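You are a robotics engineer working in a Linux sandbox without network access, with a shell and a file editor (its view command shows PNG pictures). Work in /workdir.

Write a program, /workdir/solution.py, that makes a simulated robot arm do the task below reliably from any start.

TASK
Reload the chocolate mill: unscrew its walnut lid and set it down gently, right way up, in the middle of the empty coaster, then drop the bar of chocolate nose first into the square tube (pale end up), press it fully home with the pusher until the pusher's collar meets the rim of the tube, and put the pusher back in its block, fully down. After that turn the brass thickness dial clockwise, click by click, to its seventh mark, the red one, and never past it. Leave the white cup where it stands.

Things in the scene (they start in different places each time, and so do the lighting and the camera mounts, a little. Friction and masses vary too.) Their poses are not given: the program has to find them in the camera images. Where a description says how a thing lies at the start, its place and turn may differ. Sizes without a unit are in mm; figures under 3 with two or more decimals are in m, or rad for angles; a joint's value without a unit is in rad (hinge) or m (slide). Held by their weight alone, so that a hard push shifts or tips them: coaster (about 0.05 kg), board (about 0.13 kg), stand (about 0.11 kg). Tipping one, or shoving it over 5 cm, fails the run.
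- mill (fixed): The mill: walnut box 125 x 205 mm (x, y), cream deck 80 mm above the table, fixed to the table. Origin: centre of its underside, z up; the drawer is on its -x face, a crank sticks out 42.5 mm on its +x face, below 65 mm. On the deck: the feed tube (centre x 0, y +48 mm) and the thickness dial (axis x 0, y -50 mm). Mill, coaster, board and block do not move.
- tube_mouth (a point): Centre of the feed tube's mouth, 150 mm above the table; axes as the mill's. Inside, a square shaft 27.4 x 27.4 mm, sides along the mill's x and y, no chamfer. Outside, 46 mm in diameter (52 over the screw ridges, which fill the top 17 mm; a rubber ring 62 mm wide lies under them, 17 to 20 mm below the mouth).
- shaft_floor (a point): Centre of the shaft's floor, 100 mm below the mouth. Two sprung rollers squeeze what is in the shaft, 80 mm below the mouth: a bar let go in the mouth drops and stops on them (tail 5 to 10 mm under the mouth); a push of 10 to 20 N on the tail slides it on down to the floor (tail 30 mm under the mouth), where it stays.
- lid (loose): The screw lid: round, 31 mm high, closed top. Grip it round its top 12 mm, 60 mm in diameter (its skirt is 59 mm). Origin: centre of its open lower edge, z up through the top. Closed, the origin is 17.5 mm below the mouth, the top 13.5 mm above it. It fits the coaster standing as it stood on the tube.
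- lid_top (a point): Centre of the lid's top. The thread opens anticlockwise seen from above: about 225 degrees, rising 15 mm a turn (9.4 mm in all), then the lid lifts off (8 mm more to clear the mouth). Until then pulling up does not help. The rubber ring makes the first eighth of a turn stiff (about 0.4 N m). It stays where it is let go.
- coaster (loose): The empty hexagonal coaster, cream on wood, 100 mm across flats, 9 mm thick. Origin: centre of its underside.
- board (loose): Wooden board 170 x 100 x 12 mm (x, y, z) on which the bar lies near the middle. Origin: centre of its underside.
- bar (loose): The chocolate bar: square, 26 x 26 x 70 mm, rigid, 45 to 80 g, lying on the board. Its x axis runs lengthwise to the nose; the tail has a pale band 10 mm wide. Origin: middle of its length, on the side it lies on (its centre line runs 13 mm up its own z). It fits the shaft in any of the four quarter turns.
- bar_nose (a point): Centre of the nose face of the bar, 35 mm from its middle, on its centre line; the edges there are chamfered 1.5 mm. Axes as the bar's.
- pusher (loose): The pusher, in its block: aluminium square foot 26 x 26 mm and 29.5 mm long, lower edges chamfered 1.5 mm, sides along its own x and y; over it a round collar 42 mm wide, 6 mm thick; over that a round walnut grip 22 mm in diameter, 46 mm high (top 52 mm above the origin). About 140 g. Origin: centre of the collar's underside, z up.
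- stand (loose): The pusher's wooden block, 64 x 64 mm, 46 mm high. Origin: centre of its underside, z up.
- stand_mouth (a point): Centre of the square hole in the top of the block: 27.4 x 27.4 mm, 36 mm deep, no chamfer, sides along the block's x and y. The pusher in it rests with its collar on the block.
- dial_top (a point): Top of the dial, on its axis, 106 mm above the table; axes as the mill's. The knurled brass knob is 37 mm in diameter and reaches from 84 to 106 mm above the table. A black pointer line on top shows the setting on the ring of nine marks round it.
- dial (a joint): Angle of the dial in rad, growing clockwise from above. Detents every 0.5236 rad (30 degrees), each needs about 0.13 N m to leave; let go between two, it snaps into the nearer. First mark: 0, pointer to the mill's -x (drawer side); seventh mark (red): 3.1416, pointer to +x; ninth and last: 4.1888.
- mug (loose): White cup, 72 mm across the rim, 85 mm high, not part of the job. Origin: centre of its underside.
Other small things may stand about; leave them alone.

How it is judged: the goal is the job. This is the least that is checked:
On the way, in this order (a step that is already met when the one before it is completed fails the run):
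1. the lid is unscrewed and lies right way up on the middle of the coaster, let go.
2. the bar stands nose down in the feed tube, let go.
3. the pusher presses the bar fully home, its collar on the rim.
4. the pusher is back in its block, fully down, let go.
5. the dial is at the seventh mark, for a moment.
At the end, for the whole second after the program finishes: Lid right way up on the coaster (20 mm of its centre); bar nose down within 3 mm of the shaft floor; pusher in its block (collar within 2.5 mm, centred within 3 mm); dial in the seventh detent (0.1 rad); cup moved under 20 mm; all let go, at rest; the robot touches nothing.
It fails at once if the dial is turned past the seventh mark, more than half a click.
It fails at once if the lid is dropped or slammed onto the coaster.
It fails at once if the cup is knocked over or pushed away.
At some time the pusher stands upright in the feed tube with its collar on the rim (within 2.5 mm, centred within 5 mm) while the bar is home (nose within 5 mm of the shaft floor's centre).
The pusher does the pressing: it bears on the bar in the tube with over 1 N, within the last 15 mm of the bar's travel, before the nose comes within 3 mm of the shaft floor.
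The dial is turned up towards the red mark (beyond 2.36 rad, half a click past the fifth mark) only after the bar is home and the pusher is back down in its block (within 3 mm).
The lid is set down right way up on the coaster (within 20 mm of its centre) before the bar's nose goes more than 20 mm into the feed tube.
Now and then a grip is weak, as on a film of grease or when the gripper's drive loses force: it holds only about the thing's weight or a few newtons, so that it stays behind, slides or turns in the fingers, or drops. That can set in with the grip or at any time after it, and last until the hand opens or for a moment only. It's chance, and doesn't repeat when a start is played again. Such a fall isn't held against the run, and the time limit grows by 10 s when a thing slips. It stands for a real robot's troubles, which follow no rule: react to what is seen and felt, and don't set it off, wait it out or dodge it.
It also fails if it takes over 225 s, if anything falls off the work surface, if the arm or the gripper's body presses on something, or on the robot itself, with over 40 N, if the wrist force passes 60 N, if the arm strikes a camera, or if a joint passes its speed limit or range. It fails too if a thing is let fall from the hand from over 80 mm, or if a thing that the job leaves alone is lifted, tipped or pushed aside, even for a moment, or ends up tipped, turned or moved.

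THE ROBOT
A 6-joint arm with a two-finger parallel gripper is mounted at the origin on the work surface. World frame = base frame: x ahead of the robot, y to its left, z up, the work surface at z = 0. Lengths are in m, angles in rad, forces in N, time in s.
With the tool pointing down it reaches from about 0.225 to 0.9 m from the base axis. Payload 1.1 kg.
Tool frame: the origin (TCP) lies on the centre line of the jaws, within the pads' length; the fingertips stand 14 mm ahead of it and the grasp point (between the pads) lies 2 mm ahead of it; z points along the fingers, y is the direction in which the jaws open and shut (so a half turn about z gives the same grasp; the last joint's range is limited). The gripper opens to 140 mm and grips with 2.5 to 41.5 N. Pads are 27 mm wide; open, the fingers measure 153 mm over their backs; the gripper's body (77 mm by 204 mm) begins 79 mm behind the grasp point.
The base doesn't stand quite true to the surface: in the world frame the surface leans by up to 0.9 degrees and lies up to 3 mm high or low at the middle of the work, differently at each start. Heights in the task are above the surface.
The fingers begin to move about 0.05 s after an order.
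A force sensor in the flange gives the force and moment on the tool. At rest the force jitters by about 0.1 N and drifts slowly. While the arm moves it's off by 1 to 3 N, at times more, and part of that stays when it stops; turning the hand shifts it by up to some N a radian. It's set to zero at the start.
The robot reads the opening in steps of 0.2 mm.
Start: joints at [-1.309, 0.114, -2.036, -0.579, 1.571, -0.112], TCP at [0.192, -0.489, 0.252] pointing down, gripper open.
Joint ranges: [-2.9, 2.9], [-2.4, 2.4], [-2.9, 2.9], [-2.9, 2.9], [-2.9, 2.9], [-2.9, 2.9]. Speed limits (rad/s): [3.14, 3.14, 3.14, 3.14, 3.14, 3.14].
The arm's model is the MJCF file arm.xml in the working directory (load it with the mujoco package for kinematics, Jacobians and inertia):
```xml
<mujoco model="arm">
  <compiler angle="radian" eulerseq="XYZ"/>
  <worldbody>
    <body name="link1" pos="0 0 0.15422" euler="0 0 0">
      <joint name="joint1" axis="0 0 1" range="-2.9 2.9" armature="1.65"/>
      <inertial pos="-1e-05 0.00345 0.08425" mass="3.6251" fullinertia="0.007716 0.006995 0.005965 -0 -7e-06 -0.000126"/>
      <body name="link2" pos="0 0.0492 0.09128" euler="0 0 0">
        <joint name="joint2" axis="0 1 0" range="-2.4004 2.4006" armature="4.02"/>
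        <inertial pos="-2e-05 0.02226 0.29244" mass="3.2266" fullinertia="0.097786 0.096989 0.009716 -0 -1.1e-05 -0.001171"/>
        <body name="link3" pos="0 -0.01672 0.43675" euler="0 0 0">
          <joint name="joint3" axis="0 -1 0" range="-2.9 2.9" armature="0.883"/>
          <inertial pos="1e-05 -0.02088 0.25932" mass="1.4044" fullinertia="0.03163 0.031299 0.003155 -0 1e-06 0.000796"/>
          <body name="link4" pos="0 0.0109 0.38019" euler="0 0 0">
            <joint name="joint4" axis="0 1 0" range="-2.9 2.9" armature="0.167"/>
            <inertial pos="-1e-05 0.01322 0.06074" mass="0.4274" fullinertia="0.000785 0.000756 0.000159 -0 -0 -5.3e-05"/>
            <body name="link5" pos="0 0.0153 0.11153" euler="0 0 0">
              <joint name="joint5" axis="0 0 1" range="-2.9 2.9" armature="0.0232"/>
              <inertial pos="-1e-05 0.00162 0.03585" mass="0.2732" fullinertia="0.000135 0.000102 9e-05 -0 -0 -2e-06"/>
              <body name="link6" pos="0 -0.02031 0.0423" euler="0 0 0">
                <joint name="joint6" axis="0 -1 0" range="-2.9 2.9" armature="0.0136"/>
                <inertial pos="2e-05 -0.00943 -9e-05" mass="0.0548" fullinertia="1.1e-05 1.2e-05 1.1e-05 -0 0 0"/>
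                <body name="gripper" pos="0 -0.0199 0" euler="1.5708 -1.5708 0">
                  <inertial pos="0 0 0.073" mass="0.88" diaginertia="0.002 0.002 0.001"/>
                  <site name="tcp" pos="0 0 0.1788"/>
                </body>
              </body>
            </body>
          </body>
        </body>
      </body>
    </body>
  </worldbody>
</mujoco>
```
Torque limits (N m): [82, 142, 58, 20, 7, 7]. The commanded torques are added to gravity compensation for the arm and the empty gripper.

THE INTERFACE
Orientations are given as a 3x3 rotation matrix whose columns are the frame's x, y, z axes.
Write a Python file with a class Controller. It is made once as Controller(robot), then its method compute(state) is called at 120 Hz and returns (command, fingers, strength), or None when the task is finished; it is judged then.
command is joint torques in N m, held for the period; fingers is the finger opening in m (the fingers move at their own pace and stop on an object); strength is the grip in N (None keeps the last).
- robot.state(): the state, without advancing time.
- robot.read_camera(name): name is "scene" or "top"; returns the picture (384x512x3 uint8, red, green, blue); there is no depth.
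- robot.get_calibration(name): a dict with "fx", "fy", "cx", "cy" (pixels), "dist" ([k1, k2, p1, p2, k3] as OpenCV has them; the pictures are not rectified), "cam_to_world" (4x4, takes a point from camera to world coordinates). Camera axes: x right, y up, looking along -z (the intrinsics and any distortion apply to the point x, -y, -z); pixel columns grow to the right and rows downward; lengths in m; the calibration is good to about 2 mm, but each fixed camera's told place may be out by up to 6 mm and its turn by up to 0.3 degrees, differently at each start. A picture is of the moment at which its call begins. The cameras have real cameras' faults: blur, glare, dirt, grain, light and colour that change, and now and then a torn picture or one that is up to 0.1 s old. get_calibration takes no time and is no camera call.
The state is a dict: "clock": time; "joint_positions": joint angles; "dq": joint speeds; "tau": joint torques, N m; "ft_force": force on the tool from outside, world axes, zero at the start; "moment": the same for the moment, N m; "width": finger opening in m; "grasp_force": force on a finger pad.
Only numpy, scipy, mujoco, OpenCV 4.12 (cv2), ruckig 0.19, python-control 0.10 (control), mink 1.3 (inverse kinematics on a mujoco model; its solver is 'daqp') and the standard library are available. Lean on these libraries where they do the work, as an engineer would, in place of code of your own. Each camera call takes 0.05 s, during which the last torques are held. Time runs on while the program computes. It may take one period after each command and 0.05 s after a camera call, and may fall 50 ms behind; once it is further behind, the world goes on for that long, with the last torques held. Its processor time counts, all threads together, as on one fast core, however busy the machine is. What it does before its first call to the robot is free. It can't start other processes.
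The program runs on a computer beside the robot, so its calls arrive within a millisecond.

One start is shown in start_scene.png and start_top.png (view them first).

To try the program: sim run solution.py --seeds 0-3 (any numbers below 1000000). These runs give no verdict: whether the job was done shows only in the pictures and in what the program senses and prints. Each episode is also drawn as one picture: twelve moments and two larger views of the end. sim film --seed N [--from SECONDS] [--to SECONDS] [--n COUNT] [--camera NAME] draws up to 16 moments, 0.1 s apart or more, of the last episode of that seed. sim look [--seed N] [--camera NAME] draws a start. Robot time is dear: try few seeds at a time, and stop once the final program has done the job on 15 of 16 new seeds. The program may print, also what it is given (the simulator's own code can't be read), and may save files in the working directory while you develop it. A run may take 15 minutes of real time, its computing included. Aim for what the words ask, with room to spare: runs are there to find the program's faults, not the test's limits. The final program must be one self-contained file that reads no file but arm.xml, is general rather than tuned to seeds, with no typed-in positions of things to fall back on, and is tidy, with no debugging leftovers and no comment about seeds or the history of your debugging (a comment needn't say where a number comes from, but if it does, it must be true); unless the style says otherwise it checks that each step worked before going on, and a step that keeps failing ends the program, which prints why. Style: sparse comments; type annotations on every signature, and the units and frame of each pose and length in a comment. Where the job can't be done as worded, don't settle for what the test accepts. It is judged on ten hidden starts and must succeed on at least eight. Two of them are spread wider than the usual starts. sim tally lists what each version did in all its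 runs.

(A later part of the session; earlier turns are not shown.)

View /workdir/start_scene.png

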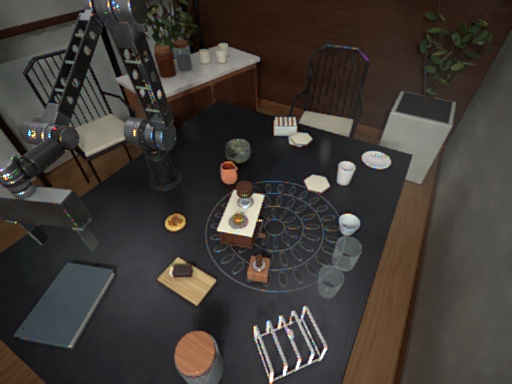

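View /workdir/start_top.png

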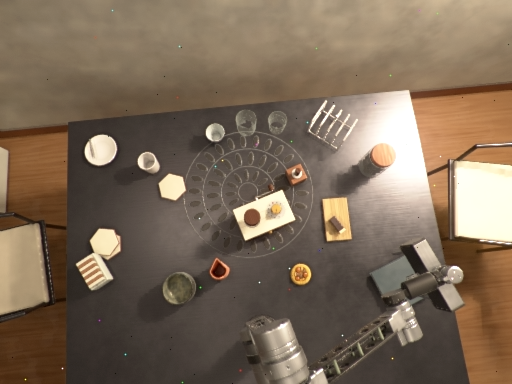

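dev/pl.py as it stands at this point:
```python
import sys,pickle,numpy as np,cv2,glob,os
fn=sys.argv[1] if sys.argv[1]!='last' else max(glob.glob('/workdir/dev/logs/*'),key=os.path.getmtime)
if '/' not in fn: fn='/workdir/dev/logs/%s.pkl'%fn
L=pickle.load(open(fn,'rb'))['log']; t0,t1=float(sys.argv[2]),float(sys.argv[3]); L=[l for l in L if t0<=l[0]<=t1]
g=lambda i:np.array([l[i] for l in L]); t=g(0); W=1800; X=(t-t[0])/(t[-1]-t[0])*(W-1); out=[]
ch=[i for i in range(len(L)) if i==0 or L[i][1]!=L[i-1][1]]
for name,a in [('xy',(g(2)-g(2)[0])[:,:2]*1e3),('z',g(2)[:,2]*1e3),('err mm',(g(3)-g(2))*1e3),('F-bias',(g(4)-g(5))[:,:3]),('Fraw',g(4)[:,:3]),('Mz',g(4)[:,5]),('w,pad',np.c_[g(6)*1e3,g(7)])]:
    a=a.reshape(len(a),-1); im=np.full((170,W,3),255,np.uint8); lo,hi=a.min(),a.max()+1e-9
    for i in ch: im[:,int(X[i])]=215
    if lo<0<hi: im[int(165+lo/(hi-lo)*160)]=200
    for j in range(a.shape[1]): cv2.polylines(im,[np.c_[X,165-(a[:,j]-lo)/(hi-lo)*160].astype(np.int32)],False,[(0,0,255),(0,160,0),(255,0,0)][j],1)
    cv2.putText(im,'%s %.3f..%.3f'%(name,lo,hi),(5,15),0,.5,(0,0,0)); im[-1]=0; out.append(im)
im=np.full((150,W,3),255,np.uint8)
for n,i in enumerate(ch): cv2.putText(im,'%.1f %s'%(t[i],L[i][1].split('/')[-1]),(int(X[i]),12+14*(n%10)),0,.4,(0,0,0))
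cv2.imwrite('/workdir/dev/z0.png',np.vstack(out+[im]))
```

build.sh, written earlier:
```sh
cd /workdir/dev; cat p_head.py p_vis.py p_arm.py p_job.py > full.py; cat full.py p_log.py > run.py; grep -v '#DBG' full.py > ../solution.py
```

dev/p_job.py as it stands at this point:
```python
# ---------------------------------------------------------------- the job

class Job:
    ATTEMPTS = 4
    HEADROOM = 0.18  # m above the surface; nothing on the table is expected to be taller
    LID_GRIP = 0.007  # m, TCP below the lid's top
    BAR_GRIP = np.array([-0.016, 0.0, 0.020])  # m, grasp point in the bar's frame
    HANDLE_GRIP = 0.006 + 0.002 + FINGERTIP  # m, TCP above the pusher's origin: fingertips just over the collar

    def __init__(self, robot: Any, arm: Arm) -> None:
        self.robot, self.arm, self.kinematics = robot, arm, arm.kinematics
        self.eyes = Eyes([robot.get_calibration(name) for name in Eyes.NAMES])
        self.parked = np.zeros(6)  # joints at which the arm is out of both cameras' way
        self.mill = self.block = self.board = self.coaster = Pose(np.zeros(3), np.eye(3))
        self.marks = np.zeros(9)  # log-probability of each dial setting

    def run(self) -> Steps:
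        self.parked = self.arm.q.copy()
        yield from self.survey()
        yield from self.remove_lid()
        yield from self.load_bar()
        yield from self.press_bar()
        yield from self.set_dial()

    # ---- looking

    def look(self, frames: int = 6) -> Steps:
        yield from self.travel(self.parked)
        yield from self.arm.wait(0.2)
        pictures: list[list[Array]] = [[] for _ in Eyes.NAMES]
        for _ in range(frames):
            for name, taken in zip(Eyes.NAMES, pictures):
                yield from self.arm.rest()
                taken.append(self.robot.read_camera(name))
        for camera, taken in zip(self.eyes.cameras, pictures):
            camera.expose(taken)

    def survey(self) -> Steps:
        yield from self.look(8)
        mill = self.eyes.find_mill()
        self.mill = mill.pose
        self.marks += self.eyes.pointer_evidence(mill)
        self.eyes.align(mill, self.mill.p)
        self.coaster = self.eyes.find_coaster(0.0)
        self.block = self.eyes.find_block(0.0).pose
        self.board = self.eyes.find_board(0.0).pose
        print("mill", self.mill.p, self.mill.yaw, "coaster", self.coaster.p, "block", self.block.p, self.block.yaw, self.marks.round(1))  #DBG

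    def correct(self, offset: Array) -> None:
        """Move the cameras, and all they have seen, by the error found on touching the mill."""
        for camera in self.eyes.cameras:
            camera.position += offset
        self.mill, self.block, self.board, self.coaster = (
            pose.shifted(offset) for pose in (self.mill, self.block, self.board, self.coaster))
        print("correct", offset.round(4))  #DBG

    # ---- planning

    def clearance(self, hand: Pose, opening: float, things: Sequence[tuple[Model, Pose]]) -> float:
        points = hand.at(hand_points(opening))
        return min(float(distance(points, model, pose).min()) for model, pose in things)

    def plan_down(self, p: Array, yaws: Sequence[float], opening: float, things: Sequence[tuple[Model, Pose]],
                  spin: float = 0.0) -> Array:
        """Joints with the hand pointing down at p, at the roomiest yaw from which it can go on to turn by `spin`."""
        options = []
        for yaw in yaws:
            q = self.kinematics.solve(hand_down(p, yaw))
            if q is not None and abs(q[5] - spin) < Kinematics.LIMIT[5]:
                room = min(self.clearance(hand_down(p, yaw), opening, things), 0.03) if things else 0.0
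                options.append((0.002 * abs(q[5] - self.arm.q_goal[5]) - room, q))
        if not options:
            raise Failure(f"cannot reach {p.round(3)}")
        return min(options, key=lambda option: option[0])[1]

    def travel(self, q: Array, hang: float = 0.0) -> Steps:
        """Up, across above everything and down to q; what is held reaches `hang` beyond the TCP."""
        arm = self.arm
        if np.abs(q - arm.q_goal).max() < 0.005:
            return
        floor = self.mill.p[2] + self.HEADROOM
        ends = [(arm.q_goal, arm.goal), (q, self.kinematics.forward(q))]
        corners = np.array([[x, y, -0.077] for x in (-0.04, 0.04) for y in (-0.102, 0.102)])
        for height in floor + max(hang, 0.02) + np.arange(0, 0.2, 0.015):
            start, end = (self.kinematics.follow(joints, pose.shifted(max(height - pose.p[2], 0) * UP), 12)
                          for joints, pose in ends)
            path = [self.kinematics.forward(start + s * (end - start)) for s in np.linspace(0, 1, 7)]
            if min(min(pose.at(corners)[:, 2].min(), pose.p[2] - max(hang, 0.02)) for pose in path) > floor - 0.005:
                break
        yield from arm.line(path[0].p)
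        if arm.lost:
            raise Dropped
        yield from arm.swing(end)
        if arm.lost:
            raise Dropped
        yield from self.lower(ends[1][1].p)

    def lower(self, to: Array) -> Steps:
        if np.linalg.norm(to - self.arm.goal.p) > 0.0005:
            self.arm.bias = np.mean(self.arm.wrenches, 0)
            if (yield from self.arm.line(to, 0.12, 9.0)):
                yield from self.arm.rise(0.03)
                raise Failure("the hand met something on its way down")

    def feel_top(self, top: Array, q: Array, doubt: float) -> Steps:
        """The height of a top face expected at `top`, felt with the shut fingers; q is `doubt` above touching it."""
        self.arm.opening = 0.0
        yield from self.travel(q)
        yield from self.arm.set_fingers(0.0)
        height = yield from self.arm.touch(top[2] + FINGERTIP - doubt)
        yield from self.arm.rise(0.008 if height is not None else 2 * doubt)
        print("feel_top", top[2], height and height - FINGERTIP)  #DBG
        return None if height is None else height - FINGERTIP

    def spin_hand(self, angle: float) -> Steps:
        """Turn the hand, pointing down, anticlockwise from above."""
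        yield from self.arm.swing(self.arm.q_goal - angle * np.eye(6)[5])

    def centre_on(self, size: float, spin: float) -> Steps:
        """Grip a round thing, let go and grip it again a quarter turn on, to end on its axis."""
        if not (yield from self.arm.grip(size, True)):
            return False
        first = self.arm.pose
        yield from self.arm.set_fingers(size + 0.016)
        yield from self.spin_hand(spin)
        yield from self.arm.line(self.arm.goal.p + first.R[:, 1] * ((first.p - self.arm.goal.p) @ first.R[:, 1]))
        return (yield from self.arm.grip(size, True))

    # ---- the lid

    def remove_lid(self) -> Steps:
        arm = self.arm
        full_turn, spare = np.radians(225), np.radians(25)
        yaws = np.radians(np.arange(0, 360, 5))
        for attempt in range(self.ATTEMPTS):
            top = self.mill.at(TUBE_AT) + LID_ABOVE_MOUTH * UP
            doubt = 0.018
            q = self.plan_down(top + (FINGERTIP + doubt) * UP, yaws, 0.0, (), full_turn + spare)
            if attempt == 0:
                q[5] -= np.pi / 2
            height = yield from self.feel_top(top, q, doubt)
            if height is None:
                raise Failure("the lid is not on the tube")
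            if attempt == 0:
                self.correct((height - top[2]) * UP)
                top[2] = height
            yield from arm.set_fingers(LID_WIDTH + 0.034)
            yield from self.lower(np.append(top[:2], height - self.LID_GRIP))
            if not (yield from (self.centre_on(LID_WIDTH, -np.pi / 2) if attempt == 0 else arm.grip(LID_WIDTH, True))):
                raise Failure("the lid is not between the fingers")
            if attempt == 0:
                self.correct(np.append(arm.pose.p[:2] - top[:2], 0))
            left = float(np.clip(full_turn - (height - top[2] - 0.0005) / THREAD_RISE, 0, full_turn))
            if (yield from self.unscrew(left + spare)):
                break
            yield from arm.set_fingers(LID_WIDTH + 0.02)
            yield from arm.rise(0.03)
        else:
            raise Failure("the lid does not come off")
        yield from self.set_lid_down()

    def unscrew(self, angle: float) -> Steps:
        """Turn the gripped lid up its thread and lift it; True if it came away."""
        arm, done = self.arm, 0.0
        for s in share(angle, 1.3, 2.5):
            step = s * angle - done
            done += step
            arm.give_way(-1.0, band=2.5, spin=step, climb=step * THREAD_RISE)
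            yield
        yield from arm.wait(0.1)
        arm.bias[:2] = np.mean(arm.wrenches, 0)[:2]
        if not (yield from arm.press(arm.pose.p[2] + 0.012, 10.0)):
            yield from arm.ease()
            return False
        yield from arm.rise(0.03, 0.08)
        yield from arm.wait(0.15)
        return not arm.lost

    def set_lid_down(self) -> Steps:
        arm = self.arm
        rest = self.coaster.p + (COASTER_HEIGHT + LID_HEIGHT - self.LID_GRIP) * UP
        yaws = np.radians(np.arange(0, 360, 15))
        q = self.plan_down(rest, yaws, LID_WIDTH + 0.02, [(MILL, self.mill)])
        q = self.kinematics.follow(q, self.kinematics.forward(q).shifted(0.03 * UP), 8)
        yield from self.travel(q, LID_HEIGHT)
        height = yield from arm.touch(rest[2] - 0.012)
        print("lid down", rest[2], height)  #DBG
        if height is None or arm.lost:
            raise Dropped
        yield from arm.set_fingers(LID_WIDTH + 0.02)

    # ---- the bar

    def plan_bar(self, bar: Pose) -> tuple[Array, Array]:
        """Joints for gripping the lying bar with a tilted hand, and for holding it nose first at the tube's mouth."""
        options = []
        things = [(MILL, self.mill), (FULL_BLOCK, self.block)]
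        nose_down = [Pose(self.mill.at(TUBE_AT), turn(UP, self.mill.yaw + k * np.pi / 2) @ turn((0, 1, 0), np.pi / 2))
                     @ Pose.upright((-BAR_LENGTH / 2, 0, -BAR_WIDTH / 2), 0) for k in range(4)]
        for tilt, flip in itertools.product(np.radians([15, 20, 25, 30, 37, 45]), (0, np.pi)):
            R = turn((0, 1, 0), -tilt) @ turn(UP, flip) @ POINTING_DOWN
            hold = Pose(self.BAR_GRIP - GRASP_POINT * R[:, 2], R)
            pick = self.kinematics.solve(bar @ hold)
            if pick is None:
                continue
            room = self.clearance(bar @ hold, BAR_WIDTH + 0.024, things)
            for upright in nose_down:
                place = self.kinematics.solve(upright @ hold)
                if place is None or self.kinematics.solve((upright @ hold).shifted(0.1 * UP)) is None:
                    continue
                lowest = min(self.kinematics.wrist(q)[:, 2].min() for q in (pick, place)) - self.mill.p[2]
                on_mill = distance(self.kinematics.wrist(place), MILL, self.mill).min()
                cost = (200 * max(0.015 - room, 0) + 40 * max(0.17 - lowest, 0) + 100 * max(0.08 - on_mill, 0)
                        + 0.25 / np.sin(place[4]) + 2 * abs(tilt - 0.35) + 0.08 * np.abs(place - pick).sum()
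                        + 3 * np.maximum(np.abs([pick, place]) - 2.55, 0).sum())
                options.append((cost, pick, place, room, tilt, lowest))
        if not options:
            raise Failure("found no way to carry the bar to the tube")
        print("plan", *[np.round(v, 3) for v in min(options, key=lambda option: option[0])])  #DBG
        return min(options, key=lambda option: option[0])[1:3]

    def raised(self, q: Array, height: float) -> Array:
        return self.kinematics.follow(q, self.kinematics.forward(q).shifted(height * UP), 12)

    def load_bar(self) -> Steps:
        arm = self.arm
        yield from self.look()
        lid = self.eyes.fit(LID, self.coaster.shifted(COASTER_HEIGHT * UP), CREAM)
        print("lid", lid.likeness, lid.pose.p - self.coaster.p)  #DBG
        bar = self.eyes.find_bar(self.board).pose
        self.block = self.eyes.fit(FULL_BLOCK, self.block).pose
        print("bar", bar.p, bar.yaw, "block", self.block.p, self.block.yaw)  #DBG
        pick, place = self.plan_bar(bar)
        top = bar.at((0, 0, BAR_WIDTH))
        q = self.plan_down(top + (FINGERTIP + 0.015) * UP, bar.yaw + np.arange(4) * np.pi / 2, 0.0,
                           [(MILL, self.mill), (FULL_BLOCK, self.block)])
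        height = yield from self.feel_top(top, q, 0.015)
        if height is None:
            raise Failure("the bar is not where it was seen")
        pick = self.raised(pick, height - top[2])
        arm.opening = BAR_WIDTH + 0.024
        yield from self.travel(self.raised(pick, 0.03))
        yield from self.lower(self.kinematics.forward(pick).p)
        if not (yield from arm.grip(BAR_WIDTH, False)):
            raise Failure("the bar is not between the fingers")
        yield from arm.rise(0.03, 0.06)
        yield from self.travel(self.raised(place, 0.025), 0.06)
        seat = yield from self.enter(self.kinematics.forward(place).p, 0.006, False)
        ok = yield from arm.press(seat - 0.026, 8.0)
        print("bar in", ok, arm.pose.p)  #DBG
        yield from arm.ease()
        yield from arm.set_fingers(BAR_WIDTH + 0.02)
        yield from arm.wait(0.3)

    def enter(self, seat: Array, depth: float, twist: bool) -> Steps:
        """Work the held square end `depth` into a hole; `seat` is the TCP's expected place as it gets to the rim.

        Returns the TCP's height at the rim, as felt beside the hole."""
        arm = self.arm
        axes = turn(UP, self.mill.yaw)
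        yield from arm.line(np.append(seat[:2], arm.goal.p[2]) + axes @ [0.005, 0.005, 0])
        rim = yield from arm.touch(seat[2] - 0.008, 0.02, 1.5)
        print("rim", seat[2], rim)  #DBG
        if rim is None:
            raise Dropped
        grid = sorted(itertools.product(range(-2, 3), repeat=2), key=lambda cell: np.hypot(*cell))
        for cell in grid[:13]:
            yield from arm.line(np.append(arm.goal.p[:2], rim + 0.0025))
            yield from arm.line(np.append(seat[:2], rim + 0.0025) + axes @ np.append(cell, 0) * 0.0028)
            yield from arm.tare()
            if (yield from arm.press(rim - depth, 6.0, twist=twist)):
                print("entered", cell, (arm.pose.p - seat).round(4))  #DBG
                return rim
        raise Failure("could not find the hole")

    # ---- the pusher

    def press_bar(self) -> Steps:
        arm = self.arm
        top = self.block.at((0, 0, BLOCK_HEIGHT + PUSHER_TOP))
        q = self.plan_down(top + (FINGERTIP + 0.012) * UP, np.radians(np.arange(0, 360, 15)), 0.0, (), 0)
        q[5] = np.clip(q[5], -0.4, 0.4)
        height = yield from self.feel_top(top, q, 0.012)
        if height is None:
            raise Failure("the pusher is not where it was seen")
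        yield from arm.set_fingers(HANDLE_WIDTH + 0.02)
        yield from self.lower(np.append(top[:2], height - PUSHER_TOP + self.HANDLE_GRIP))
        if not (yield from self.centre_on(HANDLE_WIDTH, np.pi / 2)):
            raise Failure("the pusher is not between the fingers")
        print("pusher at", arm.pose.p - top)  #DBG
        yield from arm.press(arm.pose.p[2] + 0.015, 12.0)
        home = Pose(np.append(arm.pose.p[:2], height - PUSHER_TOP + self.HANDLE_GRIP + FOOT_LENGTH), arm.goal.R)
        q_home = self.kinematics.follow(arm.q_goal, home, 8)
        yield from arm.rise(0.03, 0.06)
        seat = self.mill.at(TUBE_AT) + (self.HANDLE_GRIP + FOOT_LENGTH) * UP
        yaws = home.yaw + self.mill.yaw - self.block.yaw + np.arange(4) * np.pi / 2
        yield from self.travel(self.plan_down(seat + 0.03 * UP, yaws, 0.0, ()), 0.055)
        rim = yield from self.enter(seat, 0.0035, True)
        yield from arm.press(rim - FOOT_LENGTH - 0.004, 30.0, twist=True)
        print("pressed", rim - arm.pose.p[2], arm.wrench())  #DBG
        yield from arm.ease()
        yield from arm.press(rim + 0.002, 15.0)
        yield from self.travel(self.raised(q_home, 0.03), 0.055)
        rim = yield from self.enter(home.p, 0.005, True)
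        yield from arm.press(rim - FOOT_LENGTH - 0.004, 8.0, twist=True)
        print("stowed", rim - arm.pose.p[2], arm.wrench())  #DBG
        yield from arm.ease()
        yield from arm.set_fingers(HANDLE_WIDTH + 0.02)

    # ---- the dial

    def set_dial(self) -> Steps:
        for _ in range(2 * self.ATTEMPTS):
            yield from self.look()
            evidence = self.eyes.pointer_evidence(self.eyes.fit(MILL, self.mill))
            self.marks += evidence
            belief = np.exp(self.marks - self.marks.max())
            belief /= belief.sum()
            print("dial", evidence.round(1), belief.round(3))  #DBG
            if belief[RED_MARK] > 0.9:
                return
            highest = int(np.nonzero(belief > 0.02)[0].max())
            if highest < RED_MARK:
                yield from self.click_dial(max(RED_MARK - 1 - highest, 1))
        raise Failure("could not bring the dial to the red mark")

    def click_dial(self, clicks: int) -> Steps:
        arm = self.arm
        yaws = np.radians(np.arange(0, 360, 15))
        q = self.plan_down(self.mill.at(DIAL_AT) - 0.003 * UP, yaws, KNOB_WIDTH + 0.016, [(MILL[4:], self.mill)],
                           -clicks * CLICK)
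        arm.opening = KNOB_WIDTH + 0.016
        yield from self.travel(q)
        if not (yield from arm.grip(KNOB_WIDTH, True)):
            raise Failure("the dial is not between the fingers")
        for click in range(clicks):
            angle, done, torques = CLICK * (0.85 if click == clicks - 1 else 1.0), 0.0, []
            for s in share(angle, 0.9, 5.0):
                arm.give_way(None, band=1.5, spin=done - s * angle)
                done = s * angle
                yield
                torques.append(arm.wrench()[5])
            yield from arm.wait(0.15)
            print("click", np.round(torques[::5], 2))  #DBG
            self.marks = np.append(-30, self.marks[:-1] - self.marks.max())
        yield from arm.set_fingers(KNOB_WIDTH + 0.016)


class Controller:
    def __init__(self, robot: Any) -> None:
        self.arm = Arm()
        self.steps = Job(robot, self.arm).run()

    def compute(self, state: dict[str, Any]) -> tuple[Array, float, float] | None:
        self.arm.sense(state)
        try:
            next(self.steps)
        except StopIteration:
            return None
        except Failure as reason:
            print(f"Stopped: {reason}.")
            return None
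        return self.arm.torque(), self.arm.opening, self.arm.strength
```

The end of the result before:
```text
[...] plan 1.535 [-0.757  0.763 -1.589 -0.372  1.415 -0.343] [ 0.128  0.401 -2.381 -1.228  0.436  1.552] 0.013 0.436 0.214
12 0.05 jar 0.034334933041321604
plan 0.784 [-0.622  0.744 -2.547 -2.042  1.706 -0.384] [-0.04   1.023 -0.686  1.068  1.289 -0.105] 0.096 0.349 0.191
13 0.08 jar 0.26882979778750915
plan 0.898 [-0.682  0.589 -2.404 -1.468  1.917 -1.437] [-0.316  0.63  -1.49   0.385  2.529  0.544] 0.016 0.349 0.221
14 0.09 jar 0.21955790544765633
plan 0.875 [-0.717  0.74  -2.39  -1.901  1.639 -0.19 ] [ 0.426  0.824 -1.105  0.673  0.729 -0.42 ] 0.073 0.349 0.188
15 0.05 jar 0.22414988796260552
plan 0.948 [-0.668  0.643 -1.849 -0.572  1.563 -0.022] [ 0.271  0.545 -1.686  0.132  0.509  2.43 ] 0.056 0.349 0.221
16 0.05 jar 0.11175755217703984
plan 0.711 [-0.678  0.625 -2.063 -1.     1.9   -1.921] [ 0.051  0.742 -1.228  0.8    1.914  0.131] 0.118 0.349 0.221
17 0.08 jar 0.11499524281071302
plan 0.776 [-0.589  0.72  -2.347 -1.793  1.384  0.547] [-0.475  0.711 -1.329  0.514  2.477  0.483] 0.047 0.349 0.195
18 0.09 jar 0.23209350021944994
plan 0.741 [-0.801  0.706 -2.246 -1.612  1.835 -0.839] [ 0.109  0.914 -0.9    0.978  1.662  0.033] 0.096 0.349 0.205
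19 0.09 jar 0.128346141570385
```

```bash
cd /workdir/dev; python3 - <<'E'
s=open('p_job.py').read()
s=s.replace("+ 3 * np.maximum(np.abs([pick, place]) - 2.55, 0).sum())","+ 3 * np.maximum(np.abs([pick, place]) - [2.5, 2.0, 2.6, 2.1, 2.7, 2.6], 0).sum()\n                        + max(place[2] + 1.1, 0))")
open('p_job.py','w').write(s)
E
sh build.sh; cd ..; time sim run dev/run.py --seeds 0
```

```text
seed 0: ran (109.25 s, 2.47 s of it while the program computed)
  peaks (forces smoothed over 0.04 s; joint_speed as a share of its limit): {'wrist_N': 26.52, 'joint_speed': 0.78}
  printed:
       1.1 mill [ 0.6423 -0.0421  0.    ] 0.02758153368892881 coaster [0.4442 0.304  0.    ] block [ 0.6171 -0.3375  0.    ] 1.3607006698017297 [ 0.  13.8  0.7  0.   0.   0.   0.2  0.7  0.3]
       6.3 feel_top 0.1635 0.16626205953373516
       6.3 correct [0.     0.     0.0028]
      11.9 correct [-0.0023 -0.0014  0.    ]
      23.3 lid down 0.03576205953373515 0.038320594531415564
      27.7 lid (0.864130351005267, 0.49279416474533355) [0.0001 0.0036 0.009 ]
      27.7 bar [ 0.4124 -0.1722  0.0148] 0.40831652650267475 block [ 0.615  -0.339   0.0028] 1.3567936536900744
      27.7 plan 0.956 [-0.717  0.632 -2.577 -1.793  1.885 -1.101] [-0.402  0.621 -1.52   0.281  2.595  0.642] 0.137 0.349 0.216
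      32.2 feel_top 0.04076205953373514 0.039312600144006934
      44.4 rim 0.20444609982093956 0.20569596479343635
      46.8 entered (0, 0) [ 0.0007 -0.0001 -0.0048]
      49.4 bar in True [ 0.6398 -0.0043  0.1797]
      54.8 feel_top 0.10076205953373515 0.09793783912815389
      59.8 pusher at [ 0.0001  0.0001 -0.0328]
      66.8 rim 0.20426205953373514 0.20429619265405222
      68.7 entered (0, 0) [ 0.     -0.     -0.0035]
      70.4 pressed 0.02970488162449464 [-1.7235  0.3478 28.1659  0.2926  0.7237  0.0106]
      78.2 rim 0.09743783912815389 0.09742390585641353
      80.4 entered (0, 0) [-0.    -0.    -0.005]
      84.0 stowed 0.029518184460348484 [-0.4936  0.4443  8.6217  0.1904  0.2562  0.0066]
      87.7 dial [ 0.  16.5  0.4  0.   0.   0.   0.   0.8  0.5] [0. 1. 0. 0. 0. 0. 0. 0. 0.]
      92.7 click [ 0.01  0.01  0.05  0.1   0.21  0.13  0.14  0.09  0.09  0.06  0.03 -0.11 -0.08 -0.06 -0.17 -0.11 -0.12 -0.1  -0.04 -0.02 -0.02]
      93.7 click [-0.03 -0.01  0.03  0.13  0.08  0.15  0.03  0.01  0.09  0.03  0.   -0.04 -0.09 -0.07 -0.1  -0.12 -0.14 -0.13 -0.05 -0.04 -0.04]
      94.7 click [-0.05 -0.02  0.02  0.09  0.12  0.11  0.08  0.07  0.05  0.01 -0.01 -0.03 -0.1  -0.09 -0.12 -0.14 -0.16 -0.14 -0.05 -0.03 -0.02]
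      95.7 click [-0.04 -0.02  0.    0.09  0.15  0.11  0.05  0.05  0.03 -0.   -0.03 -0.05 -0.05 -0.09 -0.12 -0.14 -0.14 -0.14 -0.15]
      99.2 dial [ 0.1  0.   0.   0.   1.5 10.7  0.   0.   0. ] [0. 0. 0. 0. 0. 1. 0. 0. 0.]
     104.1 click [-0.01 -0.01  0.03  0.09  0.2   0.12  0.1   0.06  0.03  0.   -0.05 -0.02 -0.02 -0.08 -0.15 -0.09 -0.14 -0.14 -0.11]
     107.6 dial [ 0.2  0.1  0.   0.   0.   3.4 15.1  0.   0. ] [0. 0. 0. 0. 0. 0. 1. 0. 0.]
    log /workdir/dev/logs/7756656319.pkl
seed 0 drawn, picture: /workdir/pics/film_22_0.png
1 run

real	3m11.678s
user	0m0.033s
sys	0m0.004s
```

View /workdir/pics/film_22_0.png

```bash
cd /workdir/dev; python3 pl.py last 3 25; cp z0.png z1.png; python3 pl.py last 40 51; cp z0.png z2.png; python3 pl.py last 54 86
```

View /workdir/dev/z1.png

View /workdir/dev/z2.png

View /workdir/dev/z0.png

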